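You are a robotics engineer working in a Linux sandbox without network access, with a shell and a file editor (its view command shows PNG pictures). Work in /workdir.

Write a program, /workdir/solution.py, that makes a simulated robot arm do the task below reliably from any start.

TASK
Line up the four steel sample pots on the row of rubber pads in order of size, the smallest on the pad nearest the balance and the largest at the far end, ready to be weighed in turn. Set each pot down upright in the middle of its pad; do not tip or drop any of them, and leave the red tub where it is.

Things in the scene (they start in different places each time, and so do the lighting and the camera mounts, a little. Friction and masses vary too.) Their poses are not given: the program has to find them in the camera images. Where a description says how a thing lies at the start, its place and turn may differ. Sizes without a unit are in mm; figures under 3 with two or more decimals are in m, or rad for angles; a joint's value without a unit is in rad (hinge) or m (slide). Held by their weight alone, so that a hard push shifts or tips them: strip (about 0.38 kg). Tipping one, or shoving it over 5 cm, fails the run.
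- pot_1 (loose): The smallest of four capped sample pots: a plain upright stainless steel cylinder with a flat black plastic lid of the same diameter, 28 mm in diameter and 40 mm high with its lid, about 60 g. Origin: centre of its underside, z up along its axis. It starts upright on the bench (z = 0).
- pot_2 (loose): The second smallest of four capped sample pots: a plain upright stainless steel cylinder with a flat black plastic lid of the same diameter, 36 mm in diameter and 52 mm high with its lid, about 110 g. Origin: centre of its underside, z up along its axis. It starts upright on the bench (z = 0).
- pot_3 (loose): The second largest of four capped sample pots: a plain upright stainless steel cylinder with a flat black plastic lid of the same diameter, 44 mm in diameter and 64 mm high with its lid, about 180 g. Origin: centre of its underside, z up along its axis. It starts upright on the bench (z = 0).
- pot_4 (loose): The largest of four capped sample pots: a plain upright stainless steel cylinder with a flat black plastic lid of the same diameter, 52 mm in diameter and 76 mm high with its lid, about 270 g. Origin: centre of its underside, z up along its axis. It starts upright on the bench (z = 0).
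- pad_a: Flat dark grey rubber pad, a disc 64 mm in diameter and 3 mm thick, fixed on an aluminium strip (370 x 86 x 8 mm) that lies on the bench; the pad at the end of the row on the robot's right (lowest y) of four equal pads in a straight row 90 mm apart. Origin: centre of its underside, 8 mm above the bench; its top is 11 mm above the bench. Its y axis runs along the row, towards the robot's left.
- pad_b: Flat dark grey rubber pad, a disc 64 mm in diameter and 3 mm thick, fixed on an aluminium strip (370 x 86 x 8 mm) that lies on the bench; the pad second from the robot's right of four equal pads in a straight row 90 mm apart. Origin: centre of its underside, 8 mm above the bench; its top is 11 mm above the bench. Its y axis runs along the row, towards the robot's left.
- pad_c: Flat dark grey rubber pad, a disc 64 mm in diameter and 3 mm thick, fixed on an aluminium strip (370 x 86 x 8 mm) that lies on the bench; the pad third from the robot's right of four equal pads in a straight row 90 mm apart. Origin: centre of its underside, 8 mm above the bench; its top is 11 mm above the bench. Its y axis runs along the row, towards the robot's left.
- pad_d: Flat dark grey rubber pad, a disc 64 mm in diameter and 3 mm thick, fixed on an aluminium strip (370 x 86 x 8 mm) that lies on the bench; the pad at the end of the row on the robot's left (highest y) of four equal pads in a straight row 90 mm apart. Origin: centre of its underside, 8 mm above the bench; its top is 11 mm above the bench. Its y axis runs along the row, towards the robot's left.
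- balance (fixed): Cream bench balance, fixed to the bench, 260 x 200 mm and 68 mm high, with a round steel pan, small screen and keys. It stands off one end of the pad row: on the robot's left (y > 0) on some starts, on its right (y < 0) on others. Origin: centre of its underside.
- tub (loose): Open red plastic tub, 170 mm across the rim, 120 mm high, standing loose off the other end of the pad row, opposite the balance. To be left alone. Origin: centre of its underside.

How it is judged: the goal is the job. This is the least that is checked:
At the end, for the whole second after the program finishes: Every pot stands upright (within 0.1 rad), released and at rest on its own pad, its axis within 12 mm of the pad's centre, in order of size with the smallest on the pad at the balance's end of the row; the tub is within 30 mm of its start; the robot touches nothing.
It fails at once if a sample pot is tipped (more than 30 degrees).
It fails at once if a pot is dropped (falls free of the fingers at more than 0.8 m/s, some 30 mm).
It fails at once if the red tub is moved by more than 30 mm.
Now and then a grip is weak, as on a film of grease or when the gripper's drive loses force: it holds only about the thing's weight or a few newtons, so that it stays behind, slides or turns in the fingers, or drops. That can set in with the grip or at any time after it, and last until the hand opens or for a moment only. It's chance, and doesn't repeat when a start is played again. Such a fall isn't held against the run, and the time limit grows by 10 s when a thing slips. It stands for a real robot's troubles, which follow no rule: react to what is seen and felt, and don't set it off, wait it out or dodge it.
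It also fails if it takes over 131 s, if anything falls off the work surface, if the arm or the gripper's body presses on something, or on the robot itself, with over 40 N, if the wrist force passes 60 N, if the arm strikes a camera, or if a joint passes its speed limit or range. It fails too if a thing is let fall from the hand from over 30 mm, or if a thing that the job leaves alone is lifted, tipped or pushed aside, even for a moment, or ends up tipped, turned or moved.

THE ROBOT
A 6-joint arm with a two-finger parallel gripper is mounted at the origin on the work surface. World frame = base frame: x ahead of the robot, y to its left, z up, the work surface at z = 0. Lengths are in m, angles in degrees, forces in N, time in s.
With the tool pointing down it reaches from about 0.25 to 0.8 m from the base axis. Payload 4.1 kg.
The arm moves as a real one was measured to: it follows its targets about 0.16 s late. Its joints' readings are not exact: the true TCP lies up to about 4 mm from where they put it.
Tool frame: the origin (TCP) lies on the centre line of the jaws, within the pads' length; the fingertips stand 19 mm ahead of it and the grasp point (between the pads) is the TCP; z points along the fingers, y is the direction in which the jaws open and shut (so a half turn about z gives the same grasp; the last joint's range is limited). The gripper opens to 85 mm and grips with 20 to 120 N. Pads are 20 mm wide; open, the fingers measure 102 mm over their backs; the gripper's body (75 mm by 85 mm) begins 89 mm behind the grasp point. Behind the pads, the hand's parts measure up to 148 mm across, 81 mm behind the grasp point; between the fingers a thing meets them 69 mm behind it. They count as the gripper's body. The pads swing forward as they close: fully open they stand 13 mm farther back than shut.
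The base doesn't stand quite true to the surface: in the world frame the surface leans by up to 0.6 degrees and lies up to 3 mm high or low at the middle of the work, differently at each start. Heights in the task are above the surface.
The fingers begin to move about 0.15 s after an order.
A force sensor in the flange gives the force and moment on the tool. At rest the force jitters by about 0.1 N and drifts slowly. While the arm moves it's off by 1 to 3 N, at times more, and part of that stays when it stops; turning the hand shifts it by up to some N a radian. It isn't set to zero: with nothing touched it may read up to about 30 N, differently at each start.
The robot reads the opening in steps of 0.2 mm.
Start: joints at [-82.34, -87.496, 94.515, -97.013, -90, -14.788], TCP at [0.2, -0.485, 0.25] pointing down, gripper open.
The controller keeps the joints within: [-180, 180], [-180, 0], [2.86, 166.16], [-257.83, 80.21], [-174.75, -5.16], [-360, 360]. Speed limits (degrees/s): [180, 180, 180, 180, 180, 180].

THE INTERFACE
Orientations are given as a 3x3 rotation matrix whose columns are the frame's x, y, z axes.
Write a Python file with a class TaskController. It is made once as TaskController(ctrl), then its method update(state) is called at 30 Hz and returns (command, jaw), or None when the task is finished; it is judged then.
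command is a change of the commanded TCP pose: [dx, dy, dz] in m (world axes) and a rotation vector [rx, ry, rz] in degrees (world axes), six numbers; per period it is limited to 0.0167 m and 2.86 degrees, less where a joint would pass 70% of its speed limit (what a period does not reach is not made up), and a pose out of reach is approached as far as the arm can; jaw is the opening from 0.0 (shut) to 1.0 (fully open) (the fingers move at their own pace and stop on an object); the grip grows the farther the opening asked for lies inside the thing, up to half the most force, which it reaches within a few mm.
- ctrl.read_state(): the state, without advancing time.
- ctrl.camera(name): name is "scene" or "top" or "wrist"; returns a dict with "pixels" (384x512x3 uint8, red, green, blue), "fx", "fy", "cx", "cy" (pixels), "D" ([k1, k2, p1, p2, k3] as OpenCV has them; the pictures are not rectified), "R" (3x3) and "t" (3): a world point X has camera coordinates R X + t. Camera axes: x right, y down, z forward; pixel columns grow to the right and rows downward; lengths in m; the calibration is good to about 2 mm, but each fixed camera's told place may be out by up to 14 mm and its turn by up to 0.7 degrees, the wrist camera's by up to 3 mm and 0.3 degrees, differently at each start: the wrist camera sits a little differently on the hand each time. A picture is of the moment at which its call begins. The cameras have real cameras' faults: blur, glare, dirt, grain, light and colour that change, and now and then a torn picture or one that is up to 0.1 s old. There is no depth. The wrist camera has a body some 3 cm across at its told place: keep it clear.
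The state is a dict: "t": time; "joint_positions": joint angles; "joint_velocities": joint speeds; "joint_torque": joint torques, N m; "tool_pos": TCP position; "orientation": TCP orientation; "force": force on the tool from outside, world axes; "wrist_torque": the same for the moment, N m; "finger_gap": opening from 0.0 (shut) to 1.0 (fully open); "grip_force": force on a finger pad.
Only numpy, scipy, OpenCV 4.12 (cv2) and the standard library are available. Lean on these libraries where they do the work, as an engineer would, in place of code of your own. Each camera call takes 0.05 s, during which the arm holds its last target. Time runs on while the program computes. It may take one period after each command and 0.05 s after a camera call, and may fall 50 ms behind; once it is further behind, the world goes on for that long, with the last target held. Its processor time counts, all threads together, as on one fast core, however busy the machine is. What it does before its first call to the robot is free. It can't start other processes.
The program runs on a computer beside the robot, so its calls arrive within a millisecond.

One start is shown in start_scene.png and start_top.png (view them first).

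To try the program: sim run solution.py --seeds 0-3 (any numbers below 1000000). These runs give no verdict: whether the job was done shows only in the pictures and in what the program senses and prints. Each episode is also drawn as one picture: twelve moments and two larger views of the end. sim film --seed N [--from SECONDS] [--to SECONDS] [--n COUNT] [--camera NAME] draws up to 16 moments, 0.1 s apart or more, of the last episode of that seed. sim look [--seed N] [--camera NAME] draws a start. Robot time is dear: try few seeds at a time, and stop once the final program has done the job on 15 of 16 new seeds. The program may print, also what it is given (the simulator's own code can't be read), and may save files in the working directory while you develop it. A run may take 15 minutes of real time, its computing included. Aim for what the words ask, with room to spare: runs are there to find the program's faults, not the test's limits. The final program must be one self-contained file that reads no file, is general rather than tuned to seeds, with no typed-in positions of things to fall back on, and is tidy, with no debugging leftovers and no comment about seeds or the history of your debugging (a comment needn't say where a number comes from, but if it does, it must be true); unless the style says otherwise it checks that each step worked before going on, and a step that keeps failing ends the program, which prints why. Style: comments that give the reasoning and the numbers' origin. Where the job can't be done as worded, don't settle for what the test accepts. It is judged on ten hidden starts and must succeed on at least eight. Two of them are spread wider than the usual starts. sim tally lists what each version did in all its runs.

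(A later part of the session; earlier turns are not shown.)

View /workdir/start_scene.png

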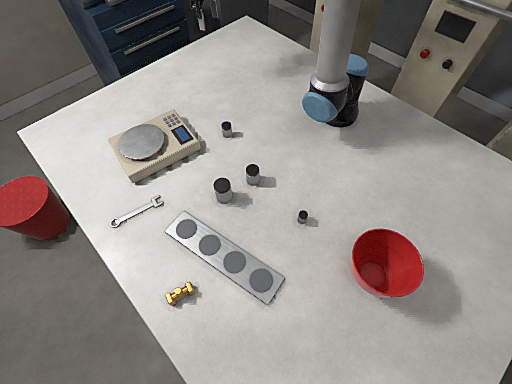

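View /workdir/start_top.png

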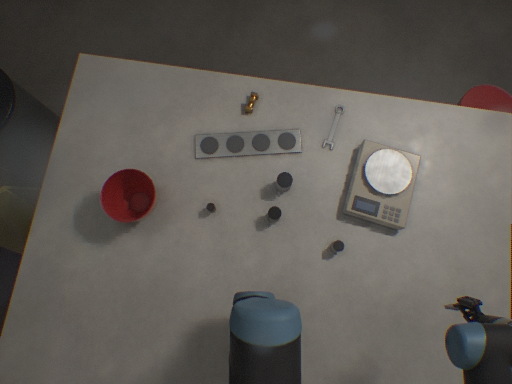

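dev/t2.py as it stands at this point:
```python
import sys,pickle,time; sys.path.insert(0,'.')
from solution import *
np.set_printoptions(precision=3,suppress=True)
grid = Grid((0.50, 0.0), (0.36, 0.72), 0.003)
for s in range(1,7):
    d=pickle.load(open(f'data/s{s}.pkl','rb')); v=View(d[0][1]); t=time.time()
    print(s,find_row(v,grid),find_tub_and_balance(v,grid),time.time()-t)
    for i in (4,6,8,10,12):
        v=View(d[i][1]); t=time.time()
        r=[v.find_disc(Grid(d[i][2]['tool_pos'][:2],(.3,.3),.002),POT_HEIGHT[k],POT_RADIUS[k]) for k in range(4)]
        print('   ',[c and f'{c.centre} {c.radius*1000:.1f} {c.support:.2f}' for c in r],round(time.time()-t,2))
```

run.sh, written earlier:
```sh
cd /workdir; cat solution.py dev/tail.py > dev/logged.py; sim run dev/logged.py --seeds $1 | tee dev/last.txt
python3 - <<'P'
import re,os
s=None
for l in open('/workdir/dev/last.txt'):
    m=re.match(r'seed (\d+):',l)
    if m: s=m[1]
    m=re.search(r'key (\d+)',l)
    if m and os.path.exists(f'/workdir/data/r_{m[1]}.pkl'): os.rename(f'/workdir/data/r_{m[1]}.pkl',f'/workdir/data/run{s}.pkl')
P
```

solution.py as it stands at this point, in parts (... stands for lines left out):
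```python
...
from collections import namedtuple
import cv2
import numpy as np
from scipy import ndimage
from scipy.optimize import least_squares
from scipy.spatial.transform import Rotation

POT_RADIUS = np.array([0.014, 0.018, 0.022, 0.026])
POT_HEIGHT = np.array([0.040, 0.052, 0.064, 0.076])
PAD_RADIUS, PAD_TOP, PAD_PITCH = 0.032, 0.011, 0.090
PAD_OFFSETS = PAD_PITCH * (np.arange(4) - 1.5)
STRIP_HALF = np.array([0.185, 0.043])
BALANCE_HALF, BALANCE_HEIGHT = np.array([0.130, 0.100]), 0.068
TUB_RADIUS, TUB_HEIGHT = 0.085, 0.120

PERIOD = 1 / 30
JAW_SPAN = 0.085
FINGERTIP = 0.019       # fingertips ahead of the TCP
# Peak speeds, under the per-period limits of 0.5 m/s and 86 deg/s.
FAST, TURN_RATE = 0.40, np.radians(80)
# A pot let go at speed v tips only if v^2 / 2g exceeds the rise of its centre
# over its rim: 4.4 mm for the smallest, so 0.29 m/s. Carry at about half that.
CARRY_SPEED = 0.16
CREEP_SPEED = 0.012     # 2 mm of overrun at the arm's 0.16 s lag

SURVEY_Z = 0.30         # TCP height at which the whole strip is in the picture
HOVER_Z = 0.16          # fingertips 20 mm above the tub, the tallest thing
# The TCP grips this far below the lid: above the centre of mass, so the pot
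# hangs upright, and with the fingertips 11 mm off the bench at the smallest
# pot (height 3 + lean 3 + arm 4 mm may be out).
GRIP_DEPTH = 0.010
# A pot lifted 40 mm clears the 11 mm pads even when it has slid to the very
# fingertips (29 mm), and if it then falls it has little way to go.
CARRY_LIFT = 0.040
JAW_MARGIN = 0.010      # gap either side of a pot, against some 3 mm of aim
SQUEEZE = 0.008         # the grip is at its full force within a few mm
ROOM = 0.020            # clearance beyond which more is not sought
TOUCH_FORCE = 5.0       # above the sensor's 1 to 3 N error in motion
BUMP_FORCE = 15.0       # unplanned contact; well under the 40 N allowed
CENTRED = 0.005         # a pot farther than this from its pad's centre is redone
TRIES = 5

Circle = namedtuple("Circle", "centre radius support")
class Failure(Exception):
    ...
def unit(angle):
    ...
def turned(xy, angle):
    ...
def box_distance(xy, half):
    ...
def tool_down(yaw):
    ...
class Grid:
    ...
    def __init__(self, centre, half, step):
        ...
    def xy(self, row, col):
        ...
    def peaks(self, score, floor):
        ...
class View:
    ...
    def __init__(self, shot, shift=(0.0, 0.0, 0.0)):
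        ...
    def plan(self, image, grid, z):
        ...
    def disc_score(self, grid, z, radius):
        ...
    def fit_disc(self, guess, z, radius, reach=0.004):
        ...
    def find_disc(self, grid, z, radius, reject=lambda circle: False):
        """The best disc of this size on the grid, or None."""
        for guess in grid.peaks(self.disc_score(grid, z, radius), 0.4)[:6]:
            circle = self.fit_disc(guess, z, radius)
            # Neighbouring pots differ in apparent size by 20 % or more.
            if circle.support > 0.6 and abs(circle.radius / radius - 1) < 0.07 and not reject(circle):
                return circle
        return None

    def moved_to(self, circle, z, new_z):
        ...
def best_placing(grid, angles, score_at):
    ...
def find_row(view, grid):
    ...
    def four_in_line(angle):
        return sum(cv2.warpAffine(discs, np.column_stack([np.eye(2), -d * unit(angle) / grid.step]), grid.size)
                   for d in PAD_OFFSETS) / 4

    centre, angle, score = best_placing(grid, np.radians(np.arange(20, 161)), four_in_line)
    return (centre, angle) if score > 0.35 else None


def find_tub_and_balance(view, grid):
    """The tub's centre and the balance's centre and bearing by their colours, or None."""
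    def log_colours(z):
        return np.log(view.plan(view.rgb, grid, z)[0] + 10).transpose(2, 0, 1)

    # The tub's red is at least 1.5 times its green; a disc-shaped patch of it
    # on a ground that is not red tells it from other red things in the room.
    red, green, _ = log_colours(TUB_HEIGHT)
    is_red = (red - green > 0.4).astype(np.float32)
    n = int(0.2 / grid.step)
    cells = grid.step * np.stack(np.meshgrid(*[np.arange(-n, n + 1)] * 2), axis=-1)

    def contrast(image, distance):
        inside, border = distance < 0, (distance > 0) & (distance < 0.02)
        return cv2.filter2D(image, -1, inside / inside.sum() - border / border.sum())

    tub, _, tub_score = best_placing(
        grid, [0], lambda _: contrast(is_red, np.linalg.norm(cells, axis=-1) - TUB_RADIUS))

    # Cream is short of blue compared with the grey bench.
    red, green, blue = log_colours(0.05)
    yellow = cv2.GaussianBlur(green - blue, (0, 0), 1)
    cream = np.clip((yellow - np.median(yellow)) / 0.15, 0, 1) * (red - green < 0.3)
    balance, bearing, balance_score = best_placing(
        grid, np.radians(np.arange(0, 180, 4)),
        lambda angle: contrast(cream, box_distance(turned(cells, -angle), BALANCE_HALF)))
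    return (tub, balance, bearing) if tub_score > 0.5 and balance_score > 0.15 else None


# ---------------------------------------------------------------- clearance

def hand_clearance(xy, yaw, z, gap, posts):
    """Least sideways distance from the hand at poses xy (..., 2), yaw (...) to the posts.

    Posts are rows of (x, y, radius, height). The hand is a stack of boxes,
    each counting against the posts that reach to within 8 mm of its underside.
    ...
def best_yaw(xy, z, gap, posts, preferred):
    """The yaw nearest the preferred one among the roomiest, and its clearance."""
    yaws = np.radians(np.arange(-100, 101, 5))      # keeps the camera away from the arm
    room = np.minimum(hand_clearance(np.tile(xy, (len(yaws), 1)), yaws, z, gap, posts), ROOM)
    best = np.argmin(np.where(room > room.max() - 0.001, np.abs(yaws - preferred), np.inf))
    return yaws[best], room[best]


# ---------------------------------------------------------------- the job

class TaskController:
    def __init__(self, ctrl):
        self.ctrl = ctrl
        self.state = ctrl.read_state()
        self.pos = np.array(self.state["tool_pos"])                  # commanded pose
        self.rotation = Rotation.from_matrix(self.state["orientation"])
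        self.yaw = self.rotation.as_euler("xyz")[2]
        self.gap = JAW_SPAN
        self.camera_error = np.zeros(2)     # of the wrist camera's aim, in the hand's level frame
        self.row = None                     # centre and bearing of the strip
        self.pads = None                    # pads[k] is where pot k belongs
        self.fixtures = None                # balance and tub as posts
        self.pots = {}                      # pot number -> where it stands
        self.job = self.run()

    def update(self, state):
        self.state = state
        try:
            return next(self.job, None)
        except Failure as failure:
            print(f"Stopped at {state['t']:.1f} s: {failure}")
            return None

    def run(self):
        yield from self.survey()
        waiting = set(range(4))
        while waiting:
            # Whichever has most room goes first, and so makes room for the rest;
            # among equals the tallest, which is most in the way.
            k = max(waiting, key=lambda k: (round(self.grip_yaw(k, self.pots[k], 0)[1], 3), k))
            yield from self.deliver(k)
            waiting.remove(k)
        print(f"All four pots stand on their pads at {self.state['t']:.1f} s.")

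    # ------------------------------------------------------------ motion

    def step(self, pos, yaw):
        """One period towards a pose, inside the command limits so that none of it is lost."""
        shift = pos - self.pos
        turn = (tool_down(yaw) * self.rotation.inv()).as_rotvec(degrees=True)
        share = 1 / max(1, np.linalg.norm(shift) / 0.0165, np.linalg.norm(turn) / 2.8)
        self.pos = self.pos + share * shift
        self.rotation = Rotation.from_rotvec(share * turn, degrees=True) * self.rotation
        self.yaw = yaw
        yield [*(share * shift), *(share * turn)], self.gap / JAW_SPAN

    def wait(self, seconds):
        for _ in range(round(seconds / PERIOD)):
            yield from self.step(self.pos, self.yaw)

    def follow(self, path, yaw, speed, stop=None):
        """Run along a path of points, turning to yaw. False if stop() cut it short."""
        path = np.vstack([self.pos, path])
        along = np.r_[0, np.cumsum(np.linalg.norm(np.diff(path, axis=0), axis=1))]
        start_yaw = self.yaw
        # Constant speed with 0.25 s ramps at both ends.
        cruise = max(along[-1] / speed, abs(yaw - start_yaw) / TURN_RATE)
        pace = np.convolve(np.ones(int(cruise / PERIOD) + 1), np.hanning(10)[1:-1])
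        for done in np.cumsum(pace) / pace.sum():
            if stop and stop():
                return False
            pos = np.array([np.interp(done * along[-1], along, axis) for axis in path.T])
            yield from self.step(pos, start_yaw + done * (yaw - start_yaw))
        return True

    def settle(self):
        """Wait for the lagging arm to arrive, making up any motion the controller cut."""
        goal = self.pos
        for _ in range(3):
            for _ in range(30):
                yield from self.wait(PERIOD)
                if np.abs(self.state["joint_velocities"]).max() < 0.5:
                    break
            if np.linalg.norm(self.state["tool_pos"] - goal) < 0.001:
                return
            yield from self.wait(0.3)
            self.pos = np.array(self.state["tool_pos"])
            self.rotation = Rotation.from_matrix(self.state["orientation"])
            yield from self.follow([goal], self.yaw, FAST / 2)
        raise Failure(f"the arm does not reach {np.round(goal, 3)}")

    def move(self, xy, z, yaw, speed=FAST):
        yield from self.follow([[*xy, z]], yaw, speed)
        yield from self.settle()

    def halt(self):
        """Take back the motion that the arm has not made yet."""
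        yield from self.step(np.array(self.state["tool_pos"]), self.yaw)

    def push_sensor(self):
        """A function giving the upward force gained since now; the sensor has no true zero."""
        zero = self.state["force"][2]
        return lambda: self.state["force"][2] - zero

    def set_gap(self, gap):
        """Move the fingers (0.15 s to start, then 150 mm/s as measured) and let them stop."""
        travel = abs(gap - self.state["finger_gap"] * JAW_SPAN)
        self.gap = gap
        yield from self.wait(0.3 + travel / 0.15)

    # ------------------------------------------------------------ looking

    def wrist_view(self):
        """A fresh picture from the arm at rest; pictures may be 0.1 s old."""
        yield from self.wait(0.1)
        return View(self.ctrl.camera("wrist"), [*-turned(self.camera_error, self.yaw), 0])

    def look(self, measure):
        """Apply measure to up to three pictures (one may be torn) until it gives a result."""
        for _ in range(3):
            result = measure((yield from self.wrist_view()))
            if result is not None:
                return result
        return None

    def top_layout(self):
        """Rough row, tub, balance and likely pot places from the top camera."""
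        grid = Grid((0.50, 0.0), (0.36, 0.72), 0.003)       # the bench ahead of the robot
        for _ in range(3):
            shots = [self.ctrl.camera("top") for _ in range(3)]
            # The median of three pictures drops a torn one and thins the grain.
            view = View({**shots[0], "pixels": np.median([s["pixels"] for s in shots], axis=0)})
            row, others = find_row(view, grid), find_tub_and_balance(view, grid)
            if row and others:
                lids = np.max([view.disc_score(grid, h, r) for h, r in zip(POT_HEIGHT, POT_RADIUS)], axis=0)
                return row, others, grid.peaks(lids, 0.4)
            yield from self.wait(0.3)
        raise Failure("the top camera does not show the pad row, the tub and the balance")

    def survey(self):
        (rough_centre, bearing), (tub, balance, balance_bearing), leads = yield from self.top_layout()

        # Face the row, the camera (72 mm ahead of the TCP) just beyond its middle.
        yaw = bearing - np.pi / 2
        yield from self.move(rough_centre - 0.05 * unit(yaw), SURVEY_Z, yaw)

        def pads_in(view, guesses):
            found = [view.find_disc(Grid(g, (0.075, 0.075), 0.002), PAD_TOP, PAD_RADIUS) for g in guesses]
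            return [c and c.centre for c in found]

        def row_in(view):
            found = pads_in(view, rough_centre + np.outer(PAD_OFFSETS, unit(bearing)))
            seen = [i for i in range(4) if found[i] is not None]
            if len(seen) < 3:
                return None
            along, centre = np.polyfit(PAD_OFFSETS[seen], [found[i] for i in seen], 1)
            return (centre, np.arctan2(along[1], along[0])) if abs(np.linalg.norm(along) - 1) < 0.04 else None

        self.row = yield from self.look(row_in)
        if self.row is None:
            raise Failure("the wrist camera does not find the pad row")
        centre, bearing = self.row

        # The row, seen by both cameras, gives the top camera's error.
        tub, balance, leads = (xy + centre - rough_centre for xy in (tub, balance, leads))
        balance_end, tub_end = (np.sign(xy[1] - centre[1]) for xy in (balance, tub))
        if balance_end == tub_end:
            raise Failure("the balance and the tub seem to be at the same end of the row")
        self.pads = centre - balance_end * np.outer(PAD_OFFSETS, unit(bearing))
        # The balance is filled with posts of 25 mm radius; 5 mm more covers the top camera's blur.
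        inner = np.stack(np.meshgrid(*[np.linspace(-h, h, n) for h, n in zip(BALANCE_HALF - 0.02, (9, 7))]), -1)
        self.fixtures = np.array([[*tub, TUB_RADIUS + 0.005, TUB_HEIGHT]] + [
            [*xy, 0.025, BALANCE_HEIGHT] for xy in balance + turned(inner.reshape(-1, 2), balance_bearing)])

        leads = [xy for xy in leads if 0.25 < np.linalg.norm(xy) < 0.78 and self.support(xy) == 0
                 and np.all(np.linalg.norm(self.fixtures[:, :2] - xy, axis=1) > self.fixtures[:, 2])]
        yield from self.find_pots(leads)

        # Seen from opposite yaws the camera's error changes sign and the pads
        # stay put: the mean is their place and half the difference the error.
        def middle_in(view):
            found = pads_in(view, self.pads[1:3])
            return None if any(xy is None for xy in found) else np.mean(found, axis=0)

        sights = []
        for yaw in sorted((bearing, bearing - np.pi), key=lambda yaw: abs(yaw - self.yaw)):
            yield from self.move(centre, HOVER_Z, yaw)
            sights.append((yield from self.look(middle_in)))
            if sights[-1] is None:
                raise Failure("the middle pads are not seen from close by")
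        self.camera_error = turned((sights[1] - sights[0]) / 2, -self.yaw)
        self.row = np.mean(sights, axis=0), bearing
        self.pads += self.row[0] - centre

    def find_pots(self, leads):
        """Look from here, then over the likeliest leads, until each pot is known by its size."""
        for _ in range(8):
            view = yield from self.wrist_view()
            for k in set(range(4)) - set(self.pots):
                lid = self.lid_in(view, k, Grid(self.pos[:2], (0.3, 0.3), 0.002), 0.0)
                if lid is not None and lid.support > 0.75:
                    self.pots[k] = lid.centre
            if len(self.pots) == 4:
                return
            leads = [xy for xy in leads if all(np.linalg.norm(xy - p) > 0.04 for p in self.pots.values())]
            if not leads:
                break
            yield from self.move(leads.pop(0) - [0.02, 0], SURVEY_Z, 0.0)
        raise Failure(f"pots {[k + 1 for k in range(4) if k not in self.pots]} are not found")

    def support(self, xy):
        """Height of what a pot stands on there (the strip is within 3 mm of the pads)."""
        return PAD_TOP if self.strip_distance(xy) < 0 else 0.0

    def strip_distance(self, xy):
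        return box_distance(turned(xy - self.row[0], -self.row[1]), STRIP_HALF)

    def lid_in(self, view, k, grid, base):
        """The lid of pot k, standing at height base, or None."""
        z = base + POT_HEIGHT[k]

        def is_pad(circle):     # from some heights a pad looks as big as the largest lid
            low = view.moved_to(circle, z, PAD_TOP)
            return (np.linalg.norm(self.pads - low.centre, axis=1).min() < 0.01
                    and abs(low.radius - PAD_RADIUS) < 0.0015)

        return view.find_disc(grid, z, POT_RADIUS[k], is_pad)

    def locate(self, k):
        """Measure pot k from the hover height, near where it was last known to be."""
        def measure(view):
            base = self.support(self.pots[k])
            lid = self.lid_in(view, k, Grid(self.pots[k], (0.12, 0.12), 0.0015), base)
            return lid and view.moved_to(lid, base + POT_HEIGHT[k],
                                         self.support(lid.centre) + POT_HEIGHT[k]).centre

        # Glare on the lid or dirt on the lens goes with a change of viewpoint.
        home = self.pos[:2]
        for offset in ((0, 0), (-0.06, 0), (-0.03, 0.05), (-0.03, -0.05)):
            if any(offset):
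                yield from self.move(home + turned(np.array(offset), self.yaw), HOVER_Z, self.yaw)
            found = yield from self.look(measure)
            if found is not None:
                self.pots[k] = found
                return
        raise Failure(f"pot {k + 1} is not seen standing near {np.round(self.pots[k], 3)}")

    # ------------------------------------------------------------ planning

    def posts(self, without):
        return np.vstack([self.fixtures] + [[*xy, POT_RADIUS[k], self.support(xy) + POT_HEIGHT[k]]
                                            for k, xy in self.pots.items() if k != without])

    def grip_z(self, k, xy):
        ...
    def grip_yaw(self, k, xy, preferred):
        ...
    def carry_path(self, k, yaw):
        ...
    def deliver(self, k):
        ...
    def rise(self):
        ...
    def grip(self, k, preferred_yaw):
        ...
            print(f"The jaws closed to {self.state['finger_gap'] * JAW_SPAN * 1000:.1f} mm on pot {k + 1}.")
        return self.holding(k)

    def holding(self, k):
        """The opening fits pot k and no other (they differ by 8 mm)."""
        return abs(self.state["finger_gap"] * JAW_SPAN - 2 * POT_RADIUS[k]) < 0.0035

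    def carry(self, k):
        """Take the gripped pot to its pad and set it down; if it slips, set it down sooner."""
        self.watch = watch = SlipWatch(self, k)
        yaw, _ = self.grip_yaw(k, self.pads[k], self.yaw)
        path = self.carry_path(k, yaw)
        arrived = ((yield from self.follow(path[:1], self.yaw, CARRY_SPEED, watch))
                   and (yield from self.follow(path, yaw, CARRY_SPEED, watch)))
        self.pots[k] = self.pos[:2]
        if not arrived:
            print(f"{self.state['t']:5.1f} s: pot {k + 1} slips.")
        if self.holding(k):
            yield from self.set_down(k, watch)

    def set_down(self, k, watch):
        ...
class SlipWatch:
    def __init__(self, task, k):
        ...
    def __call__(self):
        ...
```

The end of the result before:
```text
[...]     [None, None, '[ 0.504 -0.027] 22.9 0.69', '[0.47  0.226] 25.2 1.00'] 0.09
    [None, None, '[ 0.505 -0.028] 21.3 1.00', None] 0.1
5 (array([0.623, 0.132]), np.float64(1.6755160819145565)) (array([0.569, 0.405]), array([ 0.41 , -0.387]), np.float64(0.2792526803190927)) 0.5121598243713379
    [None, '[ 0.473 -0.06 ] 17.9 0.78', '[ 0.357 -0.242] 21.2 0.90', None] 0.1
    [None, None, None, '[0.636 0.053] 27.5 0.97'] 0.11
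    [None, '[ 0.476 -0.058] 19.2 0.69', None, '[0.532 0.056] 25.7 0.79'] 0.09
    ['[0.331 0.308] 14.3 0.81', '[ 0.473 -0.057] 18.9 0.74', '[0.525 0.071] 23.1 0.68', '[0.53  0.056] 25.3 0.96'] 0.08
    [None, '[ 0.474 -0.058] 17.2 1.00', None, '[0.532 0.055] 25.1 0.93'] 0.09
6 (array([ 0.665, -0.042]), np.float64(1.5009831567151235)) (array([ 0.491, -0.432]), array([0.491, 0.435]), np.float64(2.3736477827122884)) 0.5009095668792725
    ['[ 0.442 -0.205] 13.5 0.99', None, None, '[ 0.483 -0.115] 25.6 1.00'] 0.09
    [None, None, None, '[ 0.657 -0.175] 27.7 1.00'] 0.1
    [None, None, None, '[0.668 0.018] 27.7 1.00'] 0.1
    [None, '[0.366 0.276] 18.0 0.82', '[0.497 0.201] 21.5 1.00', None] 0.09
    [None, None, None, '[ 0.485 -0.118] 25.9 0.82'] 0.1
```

```bash
cd /workdir; python3 - <<'E'
s=open('solution.py').read()
s=s.replace('''        return np.log(view.plan(view.rgb, grid, z)[0] + 10).transpose(2, 0, 1)
''','''        return np.log(view.plan(view.rgb, grid, z)[0] + 10).transpose(2, 0, 1)

    def tint(difference):
        """Against the local median, which is the grey bench in whatever light falls there."""
        coarse = ndimage.median_filter(difference[::8, ::8], int(0.45 / grid.step / 8), mode="mirror")
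        return cv2.GaussianBlur(difference, (0, 0), 1) - cv2.resize(coarse, grid.size)
''')
s=s.replace("is_red = (red - green > 0.4)","is_red = (tint(red - green) > 0.4)")
s=s.replace('''    yellow = cv2.GaussianBlur(green - blue, (0, 0), 1)
    cream = np.clip((yellow - np.median(yellow)) / 0.15, 0, 1) * (red - green < 0.3)
''','''    cream = np.clip(tint(green - blue) / 0.15, 0, 1) * (tint(red - green) < 0.3)
''')
s=s.replace('''        for guess in grid.peaks(self.disc_score(grid, z, radius), 0.4)[:6]:
            circle = self.fit_disc(guess, z, radius)
            # Neighbouring pots differ in apparent size by 20 % or more.
            if circle.support > 0.6 and abs(circle.radius / radius - 1) < 0.07 and not reject(circle):
                return circle
        return None
''','''        fits = [self.fit_disc(guess, z, radius) for guess in grid.peaks(self.disc_score(grid, z, radius), 0.4)[:6]]
        # Neighbouring pots differ in apparent size by 20 % or more.
        fits = [c for c in fits if c.support > 0.7 and abs(c.radius / radius - 1) < 0.07 and not reject(c)]
        return max(fits, key=lambda c: c.support, default=None)
''')
s=s.replace("lid.support > 0.75","lid.support > 0.85")
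s=s.replace("    return (tub, balance, bearing) if","    print(tub_score,balance_score)\n    return (tub, balance, bearing) if")
open('solution.py','w').write(s)
E
python3 dev/t2.py | grep -v '^  '; sed -i '/print(tub_score/d' solution.py
```

```text
0.9568408727645874 0.20153556764125824
1 (array([0.629, 0.051]), np.float64(2.111848394913139)) (array([ 0.545, -0.459]), array([0.56 , 0.393]), np.float64(2.722713633111154)) 0.6734697818756104
0.9721564650535583 0.23070551455020905
2 (array([0.638, 0.093]), np.float64(1.3439035240356338)) (array([0.602, 0.432]), array([ 0.485, -0.462]), np.float64(1.9547687622336491)) 0.5690469741821289
0.9423019289970398 0.11956707388162613
3 (array([ 0.644, -0.108]), np.float64(1.239183768915974)) None 0.5910394191741943
0.9526230692863464 0.22261568903923035
4 (array([ 0.641, -0.087]), np.float64(1.361356816555577)) (array([0.548, 0.537]), array([ 0.437, -0.45 ]), np.float64(0.2792526803190927)) 0.5817053318023682
0.9294441938400269 0.1898091584444046
5 (array([0.623, 0.132]), np.float64(1.6755160819145565)) (array([0.569, 0.405]), array([ 0.41, -0.39]), np.float64(0.20943951023931956)) 0.5661137104034424
0.975395143032074 0.21687595546245575
6 (array([ 0.665, -0.042]), np.float64(1.5009831567151235)) (array([ 0.491, -0.432]), array([0.491, 0.435]), np.float64(2.3736477827122884)) 0.5618841648101807
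```

```bash
cd /workdir; cat > dev/t3.py <<'E'
import sys,pickle,time; sys.path.insert(0,'.')
from solution import *
grid = Grid((0.50, 0.0), (0.36, 0.72), 0.003)
out=[]
for s in range(1,7):
    d=pickle.load(open(f'data/s{s}.pkl','rb')); view=View(d[0][1])
    p=view.plan(view.rgb, grid, .05)[0]
    r,g,b=np.log(p+10).transpose(2,0,1)
    def tint(difference):
        coarse = ndimage.median_filter(difference[::8, ::8], int(0.45 / grid.step / 8), mode="mirror")
        return cv2.GaussianBlur(difference, (0, 0), 1) - cv2.resize(coarse, grid.size)
    f=lambda a:np.dstack([np.clip(a/0.3*255,0,255)]*3)
    out.append(np.vstack([f(tint(g-b)),f(tint((r+g)/2-b))]))
cv2.imwrite('m.png',np.hstack(out))
E
python3 dev/t3.py
```

View /workdir/m.png

```text
[ WARN:0@0.469] global loadsave.cpp:1063 imwrite_ Unsupported depth image for selected encoder is fallbacked to CV_8U.
```

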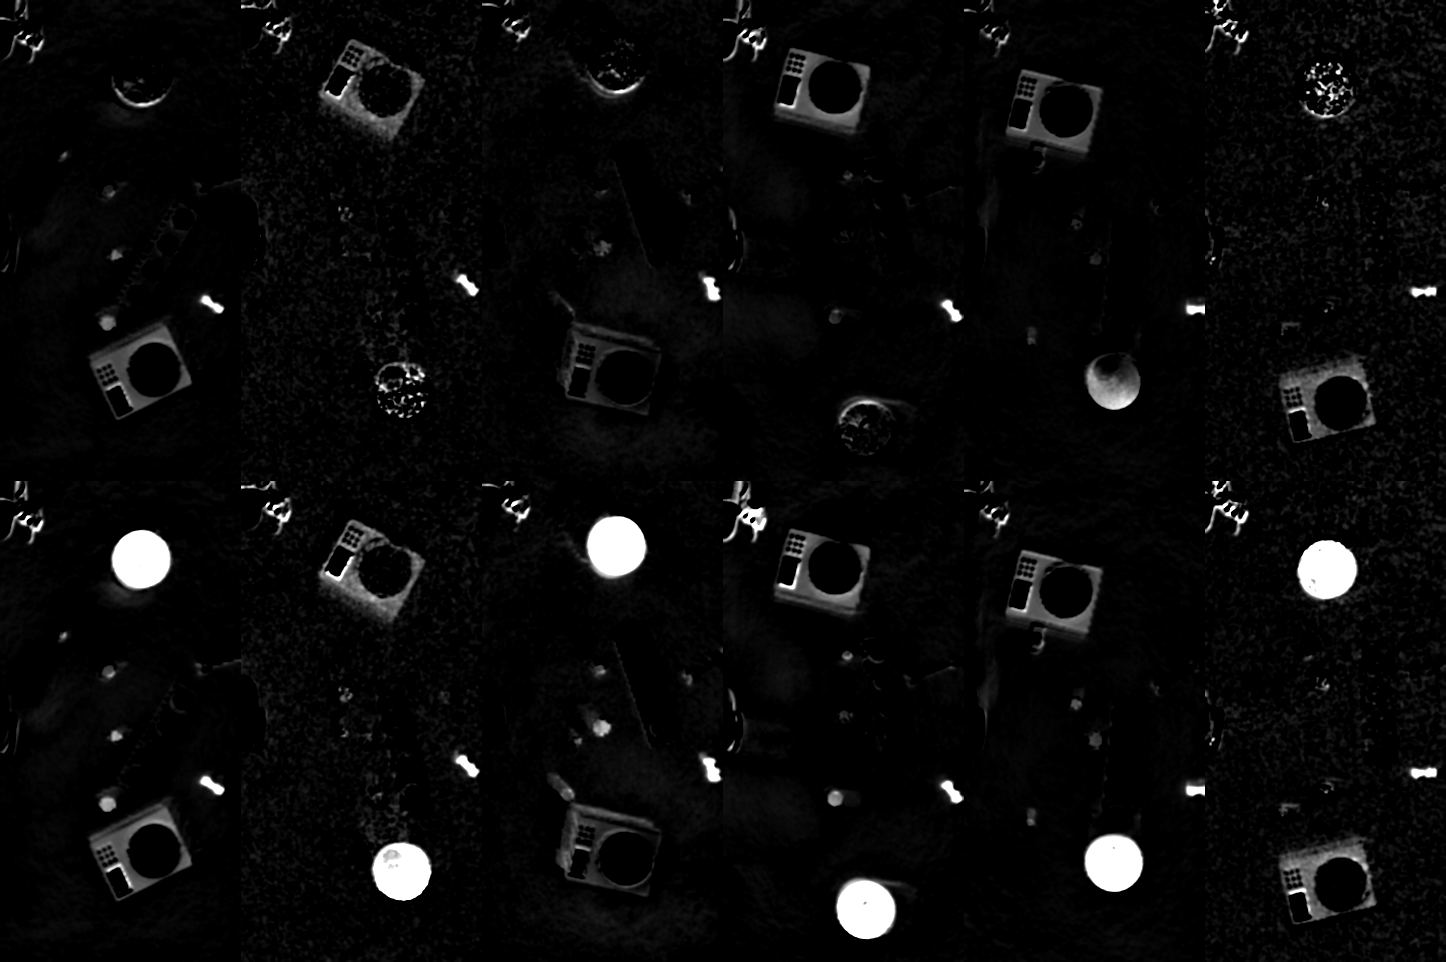

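```bash
cd /workdir; python3 - <<'E'
s=open('solution.py').read()
a=s.index("    # The tub's red is at least"); b=s.index("# ---------------------------------------------------------------- clearance")
s=s[:a]+'''    def match(image, shape):
        """Normalised correlation with a shape, given as a mask on `cells`."""
        padded = cv2.copyMakeBorder(image.astype(np.float32), n, n, n, n, cv2.BORDER_CONSTANT)
        # A floor under the image's variance stops blank bench from matching by chance.
        padded[::2, ::2] += 0.2
        return cv2.matchTemplate(padded, shape.astype(np.float32), cv2.TM_CCOEFF_NORMED)

    n = int(0.17 / grid.step)
    cells = grid.step * np.stack(np.meshgrid(*[np.arange(-n, n + 1)] * 2), axis=-1)

    # The tub is a red disc: its red is well over 1.5 times (log 0.4) its green.
    red, green, _ = log_colours(TUB_HEIGHT)
    tub, _, tub_score = best_placing(
        grid, [0], lambda _: match(tint(red - green) > 0.4, np.linalg.norm(cells, axis=-1) < TUB_RADIUS))

    # The balance is a cream rectangle (about 10 % short of blue) less its steel pan.
    def housing(angle):
        local = turned(cells, -angle)
        return (box_distance(local, BALANCE_HALF) < 0) & (np.linalg.norm(local - PAN_CENTRE, axis=-1) > PAN_RADIUS)

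    red, green, blue = log_colours(0.045)       # about the height of the housing's top
    cream = np.clip(tint(green - blue) / 0.1, 0, 1) * (tint(red - green) < 0.3)
    balance, bearing, balance_score = best_placing(
        grid, np.radians(np.arange(0, 360, 5)), lambda angle: match(cream, housing(angle)))
    print(tub_score,balance_score)
    return (tub, balance, bearing) if tub_score > 0.5 and balance_score > 0.3 else None


'''+s[b:]
s=s.replace("TUB_RADIUS, TUB_HEIGHT =","PAN_CENTRE, PAN_RADIUS = np.array([0.036, 0.0]), 0.078      # measured in the top pictures\nTUB_RADIUS, TUB_HEIGHT =")
open('solution.py','w').write(s)
E
cat > dev/t3.py <<'E'
import sys,pickle,time; sys.path.insert(0,'.')
from solution import *
grid = Grid((0.50, 0.0), (0.36, 0.72), 0.003)
out=[]
for s in range(1,7):
    d=pickle.load(open(f'data/s{s}.pkl','rb')); view=View(d[0][1])
    p=view.plan(view.rgb, grid, .045)[0][...,::-1].astype(np.uint8).copy()
    t=time.process_time();tub,b,a=find_tub_and_balance(view,grid);print(time.process_time()-t)
    c=(b+turned(BALANCE_HALF*np.array([[1,1],[1,-1],[-1,-1],[-1,1]]),a)-grid.corner)/grid.step
    cv2.polylines(p,[c.round().astype(np.int32)],True,(0,255,0))
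    cv2.circle(p,((b+turned(PAN_CENTRE,a)-grid.corner)/grid.step).round().astype(int),26,(0,255,0))
    out.append(p)
cv2.imwrite('m.png',cv2.resize(np.hstack(out),None,fx=1.4,fy=1.4))
E
python3 dev/t3.py;  sed -i '/print(tub_score/d' solution.py
```

View /workdir/m.png

```text
0.951672375202179 0.6744921207427979
0.4327539690000002
0.9608142971992493 0.6454728245735168
0.385511017
0.9568918347358704 0.3960549235343933
0.3686963339999998
0.9536542296409607 0.6779468059539795
0.36235841900000043
0.9327554106712341 0.688347339630127
0.3594004970000002
0.9634993672370911 0.6688454151153564
0.379193377
```

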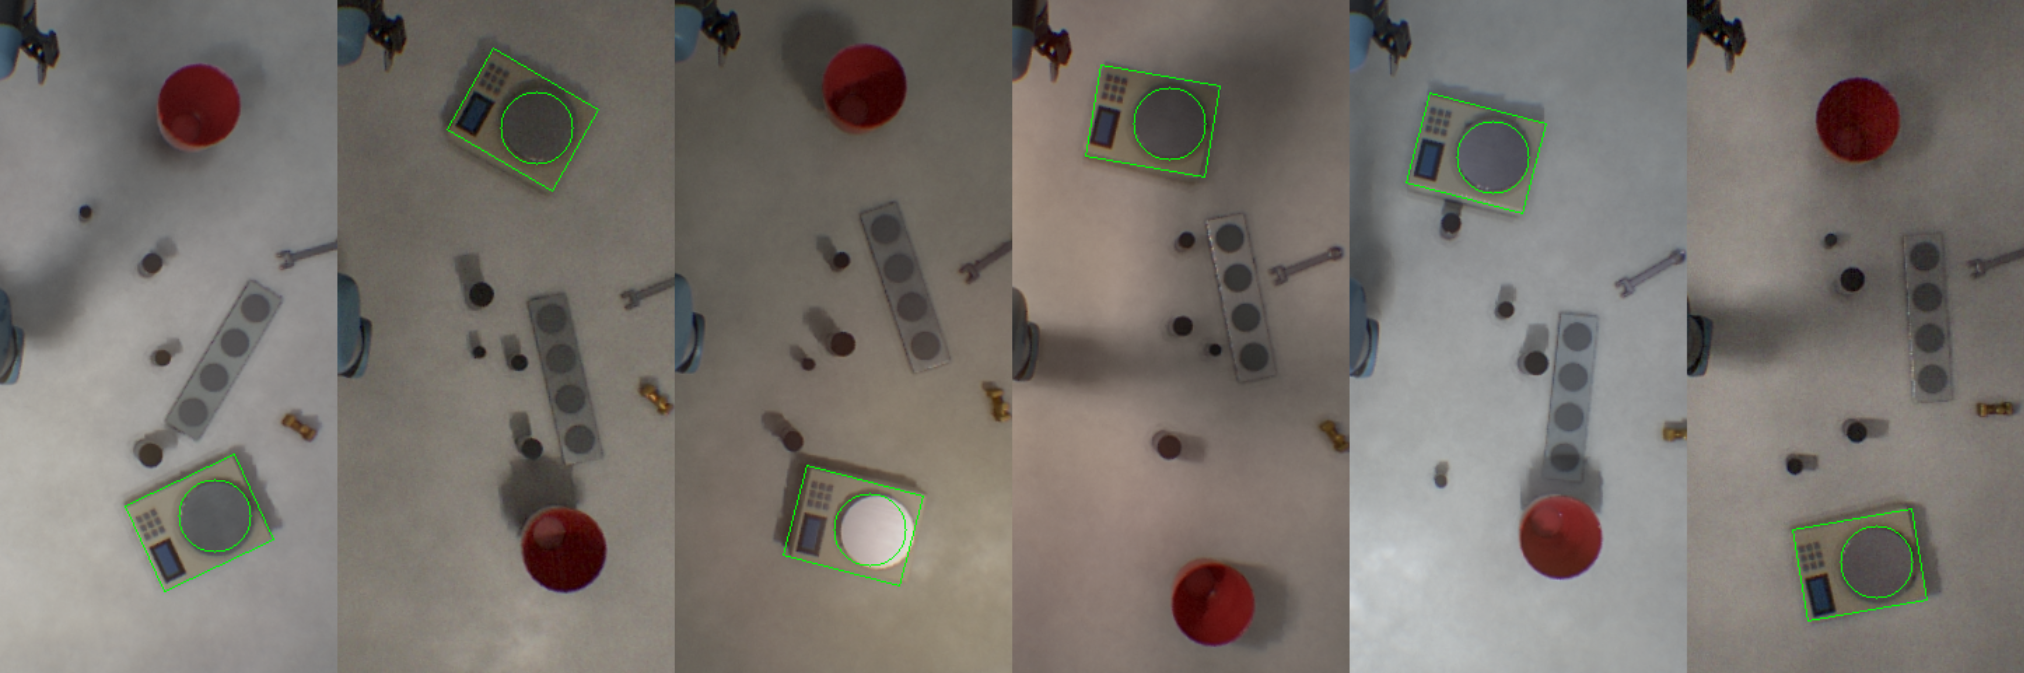

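```bash
cd /workdir; bash dev/run.sh 1-3
```

```text
seed 1: ran (4.76 s, 0.62 s of it while the program computed)
  peaks (forces smoothed over 0.04 s; joint_speed as a share of its limit): {'wrist_N': 2.08, 'joint_speed': 0.28}
  printed:
    Stopped at 3.4 s: the wrist camera does not find the pad row
    key 72385 camerr [0. 0.]
seed 2: ran (36.91 s, 0.72 s of it while the program computed)
  peaks (forces smoothed over 0.04 s; joint_speed as a share of its limit): {'wrist_N': 19.72, 'joint_speed': 0.53}
  printed:
    The jaws closed to 48.1 mm on pot 4.
     16.9 s: pot 4 stands 380.1 mm from its pad's centre.
    The jaws closed to 48.1 mm on pot 4.
     21.5 s: pot 4 stands 380.5 mm from its pad's centre.
    The jaws closed to 48.1 mm on pot 4.
     26.2 s: pot 4 stands 380.8 mm from its pad's centre.
    The jaws closed to 48.1 mm on pot 4.
     30.9 s: pot 4 stands 381.1 mm from its pad's centre.
    The jaws closed to 48.1 mm on pot 4.
     35.6 s: pot 4 stands 381.5 mm from its pad's centre.
    Stopped at 35.6 s: pot 4 is not on its pad after 5 tries
    key 86773 camerr [-3.4 -1.4]
seed 3: ran (4.58 s, 0.64 s of it while the program computed)
  peaks (forces smoothed over 0.04 s; joint_speed as a share of its limit): {'wrist_N': 2.08, 'joint_speed': 0.26}
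  printed:
    Stopped at 3.2 s: the wrist camera does not find the pad row
    key 37931 camerr [0. 0.]
seed 1 drawn, picture: /workdir/pics/film_10_1.png
seed 2 drawn, picture: /workdir/pics/film_10_2.png
seed 3 drawn, picture: /workdir/pics/film_10_3.png
3 run
```

```bash
cd /workdir; python3 - <<'E'
import pickle,numpy as np,cv2
np.set_printoptions(precision=4,suppress=True,linewidth=200)
d=pickle.load(open('data/run2.pkl','rb'))
for st,p,g,n in d['log']:
    if 14.2<st['t']<16: print(round(st['t'],2),st['tool_pos'],round(g*1000,1),round(st['finger_gap']*85,1),round(st['grip_force'],1),st['force'],n[2:])
im=[s[1]['pixels'][...,::-1] for s in d['shots'] if s[0]=='wrist'][:7]
im+=[pickle.load(open('data/run1.pkl','rb'))['shots'][-1][1]['pixels'][...,::-1]]
cv2.imwrite('m.png',np.vstack([np.hstack(im[:4]),np.hstack(im[4:])]))
E
```

View /workdir/m.png

```text
14.22 [ 0.4289 -0.0874  0.0835] 72.0 72.0 0.0 [ -1.0242  -3.5862 -11.548 ] ['grip', 'follow', 'step']
14.26 [ 0.4289 -0.0874  0.0816] 72.0 72.0 0.0 [ -0.7582  -3.5234 -11.4629] ['grip', 'follow', 'step']
14.29 [ 0.4289 -0.0874  0.0796] 72.0 72.0 0.0 [ -0.8137  -3.3209 -11.9367] ['grip', 'follow', 'step']
14.32 [ 0.4289 -0.0874  0.0777] 72.0 72.0 0.0 [ -0.3798  -3.0226 -11.7302] ['grip', 'follow', 'step']
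14.36 [ 0.4289 -0.0874  0.0757] 72.0 72.0 0.0 [ -0.7361  -3.9477 -11.3131] ['grip', 'follow', 'step']
14.39 [ 0.4289 -0.0874  0.0739] 72.0 72.0 0.0 [ -0.563   -3.9882 -11.4268] ['grip', 'follow', 'step']
14.43 [ 0.4289 -0.0873  0.0721] 72.0 72.0 0.0 [ -0.4048  -3.8792 -11.6432] ['grip', 'follow', 'step']
14.46 [ 0.4289 -0.0873  0.0705] 72.0 72.0 0.0 [ -0.7835  -3.3252 -11.8637] ['grip', 'follow', 'step']
14.49 [ 0.4289 -0.0873  0.0693] 72.0 72.0 0.0 [ -0.3034  -3.7744 -11.5719] ['grip', 'follow', 'step']
14.53 [ 0.4289 -0.0873  0.0683] 72.0 72.0 0.0 [ -1.1332  -3.5058 -12.0214] ['grip', 'settle', 'wait', 'step']
14.56 [ 0.4288 -0.0873  0.0675] 72.0 72.0 0.0 [ -0.7955  -3.4319 -11.8017] ['grip', 'settle', 'wait', 'step']
14.59 [ 0.4288 -0.0873  0.067 ] 72.0 72.0 0.0 [ -0.8162  -3.0915 -11.3307] ['grip', 'settle', 'wait', 'step']
14.62 [ 0.4288 -0.0873  0.0666] 72.0 72.0 0.0 [ -0.7534  -3.2863 -11.2342] ['grip', 'settle', 'wait', 'step']
14.66 [ 0.4288 -0.0873  0.0664] 72.0 72.0 0.0 [ -0.3514  -3.0334 -11.208 ] ['grip', 'settle', 'wait', 'step']
14.69 [ 0.4288 -0.0873  0.0663] 72.0 72.0 0.0 [ -0.4891  -3.3594 -11.4033] ['grip', 'settle', 'wait', 'step']
14.72 [ 0.4289 -0.0873  0.0662] 72.0 72.0 0.0 [ -0.538   -3.5774 -11.2732] ['grip', 'settle', 'wait', 'step']
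14.76 [ 0.4289 -0.0873  0.0661] 44.0 72.0 0.0 [ -0.592   -3.5678 -11.5021] ['grip', 'set_gap', 'wait', 'step']
14.79 [ 0.4289 -0.0873  0.0661] 44.0 72.0 0.0 [ -0.8023  -3.7455 -11.4329] ['grip', 'set_gap', 'wait', 'step']
14.82 [ 0.4289 -0.0873  0.066 ] 44.0 72.0 0.0 [ -0.7581  -3.5621 -11.5125] ['grip', 'set_gap', 'wait', 'step']
14.86 [ 0.4289 -0.0873  0.066 ] 44.0 72.0 0.0 [ -0.83    -3.2768 -11.4725] ['grip', 'set_gap', 'wait', 'step']
14.89 [ 0.4289 -0.0873  0.066 ] 44.0 70.7 0.0 [ -0.7728  -3.2545 -11.6235] ['grip', 'set_gap', 'wait', 'step']
14.93 [ 0.4289 -0.0873  0.066 ] 44.0 66.2 0.0 [ -0.7064  -3.4749 -11.7915] ['grip', 'set_gap', 'wait', 'step']
14.96 [ 0.4289 -0.0873  0.066 ] 44.0 61.1 0.0 [ -0.7633  -3.3829 -11.6707] ['grip', 'set_gap', 'wait', 'step']
14.99 [ 0.4289 -0.0873  0.066 ] 44.0 56.1 0.0 [ -0.7009  -3.5163 -11.5599] ['grip', 'set_gap', 'wait', 'step']
15.03 [ 0.429  -0.0874  0.066 ] 44.0 51.3 5.2 [ 1.843  -2.6962 -0.9561] ['grip', 'set_gap', 'wait', 'step']
15.06 [ 0.4295 -0.0877  0.0668] 44.0 48.1 59.9 [-1.7086 -3.3485  5.3775] ['grip', 'set_gap', 'wait', 'step']
15.09 [ 0.4295 -0.0877  0.0668] 44.0 48.1 59.8 [-2.7096 -2.1011  3.9688] ['grip', 'set_gap', 'wait', 'step']
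15.12 [ 0.4295 -0.0877  0.0668] 44.0 48.1 59.8 [-2.3996 -2.1132  3.9524] ['grip', 'set_gap', 'wait', 'step']
15.16 [ 0.4295 -0.0877  0.0668] 44.0 48.1 59.8 [-2.5496 -1.9804  3.9871] ['grip', 'set_gap', 'wait', 'step']
15.19 [ 0.4295 -0.0877  0.0668] 44.0 48.1 59.8 [-2.4247 -2.284   3.7656] ['grip', 'set_gap', 'wait', 'step']
15.22 [ 0.4295 -0.0877  0.0668] 44.0 48.1 59.8 [-2.2627 -2.2486  3.7007] ['grip', 'set_gap', 'wait', 'step']
15.26 [ 0.4295 -0.0877  0.0668] 72.0 48.1 59.8 [-2.4721 -2.0376  3.8451] ['set_gap', 'wait', 'step']
15.29 [ 0.4295 -0.0877  0.0668] 72.0 48.1 59.8 [-2.4758 -2.3189  4.0131] ['set_gap', 'wait', 'step']
15.32 [ 0.4295 -0.0877  0.0668] 72.0 48.1 59.8 [-2.2874 -1.9832  4.0074] ['set_gap', 'wait', 'step']
15.36 [ 0.4295 -0.0877  0.0668] 72.0 48.1 59.8 [-2.4152 -2.1289  3.9652] ['set_gap', 'wait', 'step']
15.39 [ 0.4294 -0.0876  0.0668] 72.0 49.7 33.9 [ -0.2655  -3.0838 -13.388 ] ['set_gap', 'wait', 'step']
15.43 [ 0.429  -0.0874  0.0663] 72.0 54.0 0.0 [ -0.7182  -3.1088 -11.503 ] ['set_gap', 'wait', 'step']
15.46 [ 0.4289 -0.0874  0.0661] 72.0 59.1 0.0 [ -0.845   -3.1684 -11.4018] ['set_gap', 'wait', 'step']
15.49 [ 0.4289 -0.0873  0.0661] 72.0 64.1 0.0 [ -0.7965  -3.2568 -10.8513] ['set_gap', 'wait', 'step']
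15.53 [ 0.4289 -0.0873  0.066 ] 72.0 68.9 0.0 [ -0.7756  -3.2668 -10.954 ] ['set_gap', 'wait', 'step']
15.56 [ 0.4289 -0.0873  0.066 ] 72.0 71.7 0.0 [ -1.0217  -3.288  -11.1816] ['set_gap', 'wait', 'step']
15.59 [ 0.4289 -0.0873  0.066 ] 72.0 72.0 0.0 [ -0.8434  -3.2166 -11.0966] ['set_gap', 'wait', 'step']
15.62 [ 0.4289 -0.0873  0.066 ] 72.0 72.0 0.0 [ -0.8261  -3.202  -11.0763] ['set_gap', 'wait', 'step']
15.66 [ 0.4289 -0.0873  0.066 ] 72.0 72.0 0.0 [ -0.8616  -3.2782 -11.2673] ['set_gap', 'wait', 'step']
15.69 [ 0.4289 -0.0873  0.066 ] 72.0 72.0 0.0 [ -0.7257  -3.1619 -11.2131] ['set_gap', 'wait', 'step']
15.72 [ 0.4289 -0.0873  0.066 ] 72.0 72.0 0.0 [ -0.914   -3.3843 -11.1727] ['rise', 'follow', 'step']
15.76 [ 0.4289 -0.0873  0.066 ] 72.0 72.0 0.0 [ -0.7835  -3.0692 -11.1399] ['rise', 'follow', 'step']
15.79 [ 0.4289 -0.0873  0.0661] 72.0 72.0 0.0 [ -0.9275  -3.2363 -11.2317] ['rise', 'follow', 'step']
15.82 [ 0.4288 -0.0873  0.0663] 72.0 72.0 0.0 [ -0.7311  -2.9999 -11.4784] ['rise', 'follow', 'step']
15.86 [ 0.4288 -0.0873  0.0669] 72.0 72.0 0.0 [ -0.8743  -3.1654 -11.8697] ['rise', 'follow', 'step']
15.89 [ 0.4287 -0.0873  0.0682] 72.0 72.0 0.0 [ -0.5618  -3.1619 -12.3218] ['rise', 'follow', 'step']
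15.93 [ 0.4287 -0.0872  0.0703] 72.0 72.0 0.0 [ -0.4577  -3.0071 -12.4033] ['rise', 'follow', 'step']
15.96 [ 0.4287 -0.0872  0.0733] 72.0 72.0 0.0 [  0.0617  -3.4641 -12.4739] ['rise', 'follow', 'step']
15.99 [ 0.4287 -0.0873  0.0772] 72.0 72.0 0.0 [ -1.0378  -4.3179 -12.7142] ['rise', 'follow', 'step']
```

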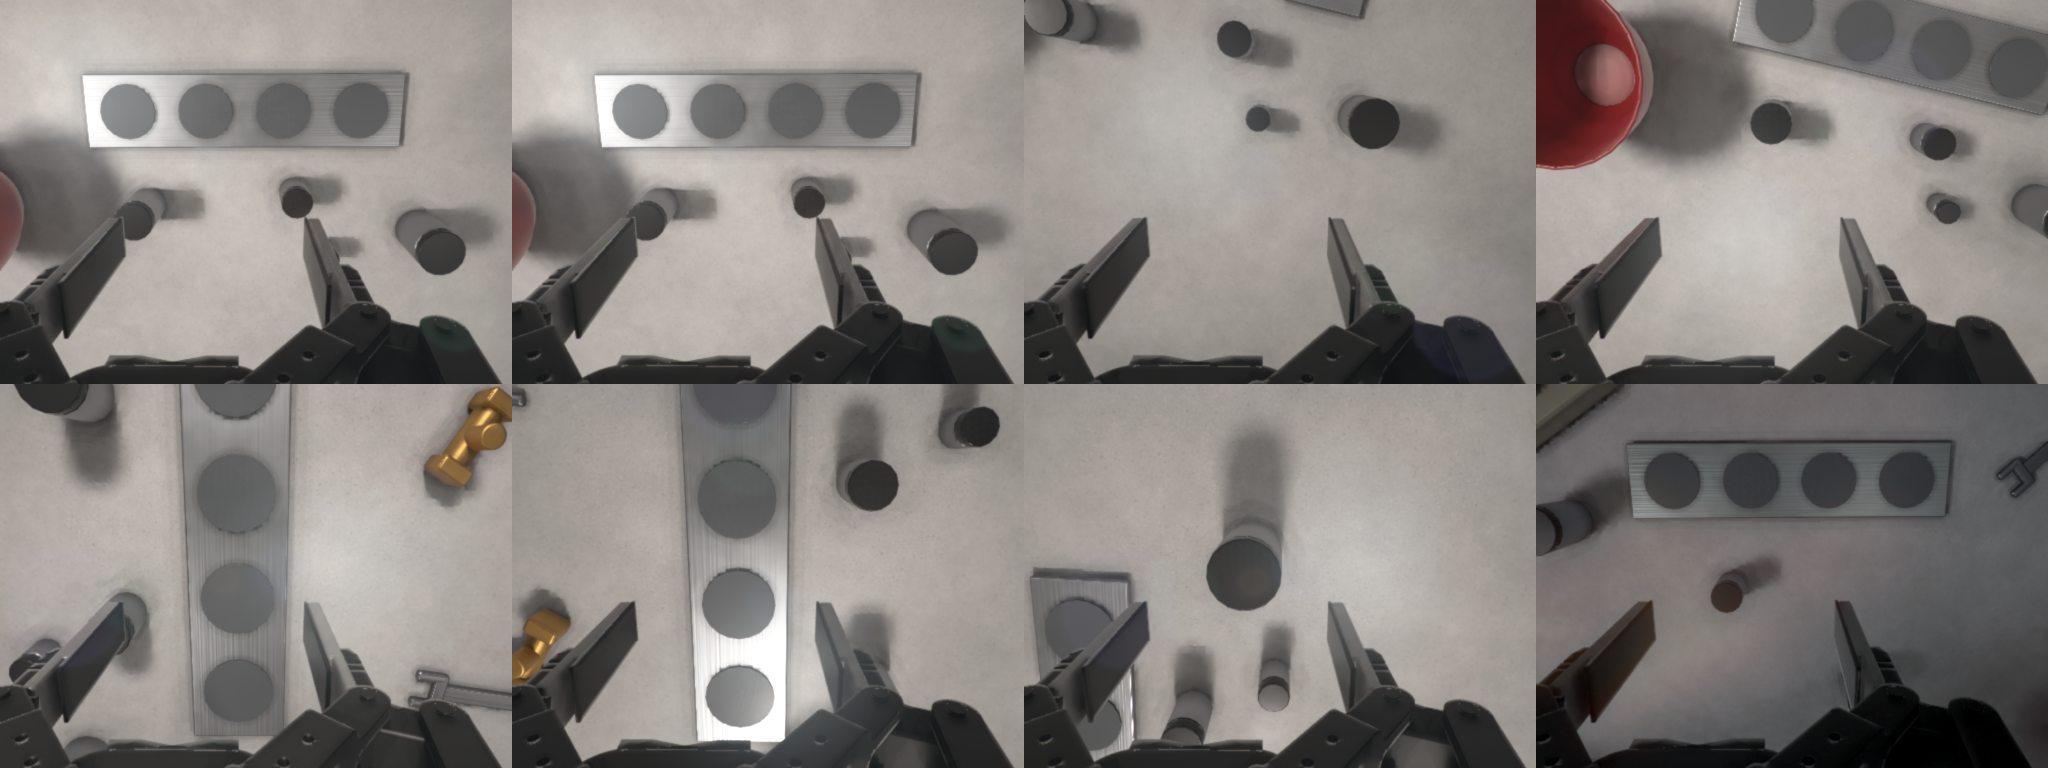

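```bash
cd /workdir; python3 - <<'E'
s=open('solution.py').read()
def rep(a,b):
    global s
    assert s.count(a)==1,a
    s=s.replace(a,b)
def between(a,b,new):
    global s
    i=s.index(a); j=s.index(b,i); s=s[:i]+new+s[j:]
rep("SQUEEZE = 0.008         # the grip is at its full force within a few mm","SQUEEZE = 0.012         # asked for inside the pot; the hand gives 4 mm at full force (measured)")
rep("CREEP_SPEED = 0.012     # 2 mm of overrun at the arm's 0.16 s lag","CREEP_SPEED = 0.008     # at most 1.3 mm of overrun (0.16 s lag) x 20 N/mm (measured)")
between('        """The opening fits pot k','    def carry(self','''        """The jaws have stopped on something as wide as pot k, less up to 4 mm of give."""
        return -0.007 < self.state["finger_gap"] * JAW_SPAN - 2 * POT_RADIUS[k] < 0.003

''')
between("    def look(self","    def top_layout",'''    def look(self, measure, what):
        """Apply measure to wrist pictures until it gives a result.

        A second picture gets round a torn one; a new viewpoint gets round
        glare on a lid, a dull patch of the strip or dirt on the lens.
        """
        home = self.pos
        for offset in ((0, 0), (-0.06, 0), (-0.03, 0.05), (-0.03, -0.05), (0.04, 0)):
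            if any(offset):
                yield from self.move(home[:2] + turned(np.array(offset), self.yaw), home[2], self.yaw)
            for _ in range(2):
                result = measure((yield from self.wrist_view()))
                if result is not None:
                    return result
        raise Failure(f"the wrist camera does not find {what}")

''')
between("        def pads_in(view","        centre, bearing = self.row\n",'''        def row_in(view):
            row = find_row(view, Grid(rough_centre, (0.22, 0.24), 0.002))
            offsets, found = find_pads(view, *row) if row else ([], [])
            if len(found) < 3:
                return None
            along, centre = np.polyfit(offsets, found, 1)
            return centre, np.arctan2(along[1], along[0])

        self.row = yield from self.look(row_in, "the pad row")
''')
between("        def middle_in(view)","        self.camera_error = turned(",'''        def middle_in(view):
            offsets, found = find_pads(view, centre, bearing)
            return np.mean(found - np.outer(offsets, unit(bearing)), axis=0) if len(found) else None

        sights = []
        for yaw in sorted((bearing, bearing - np.pi), key=lambda yaw: abs(yaw - self.yaw)):
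            yield from self.move(centre, HOVER_Z, yaw)
            sights.append((yield from self.look(middle_in, "the pads from close by")))
''')
rep("def find_tub_and_balance(",'''def find_pads(view, centre, bearing):
    """Offsets along the row and centres of those pads that show clearly near this row."""
    fits = [view.find_disc(Grid(centre + d * unit(bearing), (0.055, 0.055), 0.002), PAD_TOP, PAD_RADIUS)
            for d in PAD_OFFSETS]
    return PAD_OFFSETS[[c is not None for c in fits]], np.array([c.centre for c in fits if c])


def find_tub_and_balance(''')
between("        # Glare on the lid or dirt","    # ------------------------------------------------------------ planning",'''        self.pots[k] = yield from self.look(measure, f"pot {k + 1} standing near {np.round(self.pots[k], 3)}")

''')
rep('''    cream = np.clip(tint(green - blue) / 0.1, 0, 1) * (tint(red - green) < 0.3)
''','''    cream = np.clip(tint(green - blue) / 0.1, 0, 1) * (tint(red - green) < 0.3)
    cream *= grid.xy(*np.indices(cream.shape))[..., 1] * tub[1] < 0       # it stands opposite the tub
''')
rep("balance_score > 0.3","balance_score > 0.15")
open('solution.py','w').write(s)
E
bash dev/run.sh 1-3
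```

```text
seed 1: stopped at 69.93 s: the program stopped with an error, or used up its computing time (69.93 s, 0.86 s of it while the program computed)
  peaks (forces smoothed over 0.04 s; joint_speed as a share of its limit): {'wrist_N': 16.23, 'joint_speed': 0.6}
  printed:
    Traceback (most recent call last):
      File "/workdir/dev/logged.py", line 659, in update
        _pk.dump(dict(shots=s.rec.shots,log=s.log,pads=s.pads,row=s.row,pots=s.pots,fix=s.fixtures,err=s.camera_error),open(f'/workdir/data/r_{key}.pkl','wb'))
        ~~~~~~~~^^^^^^^^^^^^^^^^^^^^^^^^^^^^^^^^^^^^^^^^^^^^^^^^^^^^^^^^^^^^^^^^^^^^^^^^^^^^^^^^^^^^^^^^^^^^^^^^^^^^^^^^^^^^^^^^^^^^^^^^^^^^^^^^^^^^^^^^^^^^^^^
    OSError: [Errno 27] File too large
     19.5 s: pot 4 slips.
     20.9 s: pot 4 stands 395.4 mm from its pad's centre.
     33.0 s: pot 4 stands 1.0 mm from its pad's centre.
     44.6 s: pot 3 stands 0.5 mm from its pad's centre.
     55.0 s: pot 2 stands 0.6 mm from its pad's centre.
     69.9 s: pot 1 stands 0.3 mm from its pad's centre.
    All four pots stand on their pads at 69.9 s.
seed 2: ran (57.98 s, 0.97 s of it while the program computed)
  peaks (forces smoothed over 0.04 s; joint_speed as a share of its limit): {'wrist_N': 19.7, 'joint_speed': 0.53}
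  printed:
     23.9 s: pot 4 stands 1.1 mm from its pad's centre.
     35.7 s: pot 3 stands 0.8 mm from its pad's centre.
     45.6 s: pot 2 stands 0.6 mm from its pad's centre.
     56.5 s: pot 1 stands 0.9 mm from its pad's centre.
    All four pots stand on their pads at 56.5 s.
    key 86773 camerr [-3.  -1.4]
seed 3: stopped at 64.07 s: the program stopped with an error, or used up its computing time (64.07 s, 0.87 s of it while the program computed)
  peaks (forces smoothed over 0.04 s; joint_speed as a share of its limit): {'wrist_N': 18.65, 'joint_speed': 0.55}
  printed:
    Traceback (most recent call last):
      File "/workdir/dev/logged.py", line 659, in update
        _pk.dump(dict(shots=s.rec.shots,log=s.log,pads=s.pads,row=s.row,pots=s.pots,fix=s.fixtures,err=s.camera_error),open(f'/workdir/data/r_{key}.pkl','wb'))
        ~~~~~~~~^^^^^^^^^^^^^^^^^^^^^^^^^^^^^^^^^^^^^^^^^^^^^^^^^^^^^^^^^^^^^^^^^^^^^^^^^^^^^^^^^^^^^^^^^^^^^^^^^^^^^^^^^^^^^^^^^^^^^^^^^^^^^^^^^^^^^^^^^^^^^^^
    OSError: [Errno 27] File too large
     23.3 s: pot 4 stands 1.5 mm from its pad's centre.
     36.9 s: pot 3 stands 1.1 mm from its pad's centre.
     41.4 s: pot 2 slips.
     43.0 s: pot 2 stands 188.9 mm from its pad's centre.
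     52.7 s: pot 2 stands 1.3 mm from its pad's centre.
     64.0 s: pot 1 stands 1.0 mm from its pad's centre.
    All four pots stand on their pads at 64.0 s.
seed 1 drawn, picture: /workdir/pics/film_13_1.png
seed 2 drawn, picture: /workdir/pics/film_13_2.png
seed 3 drawn, picture: /workdir/pics/film_13_3.png
3 run
```

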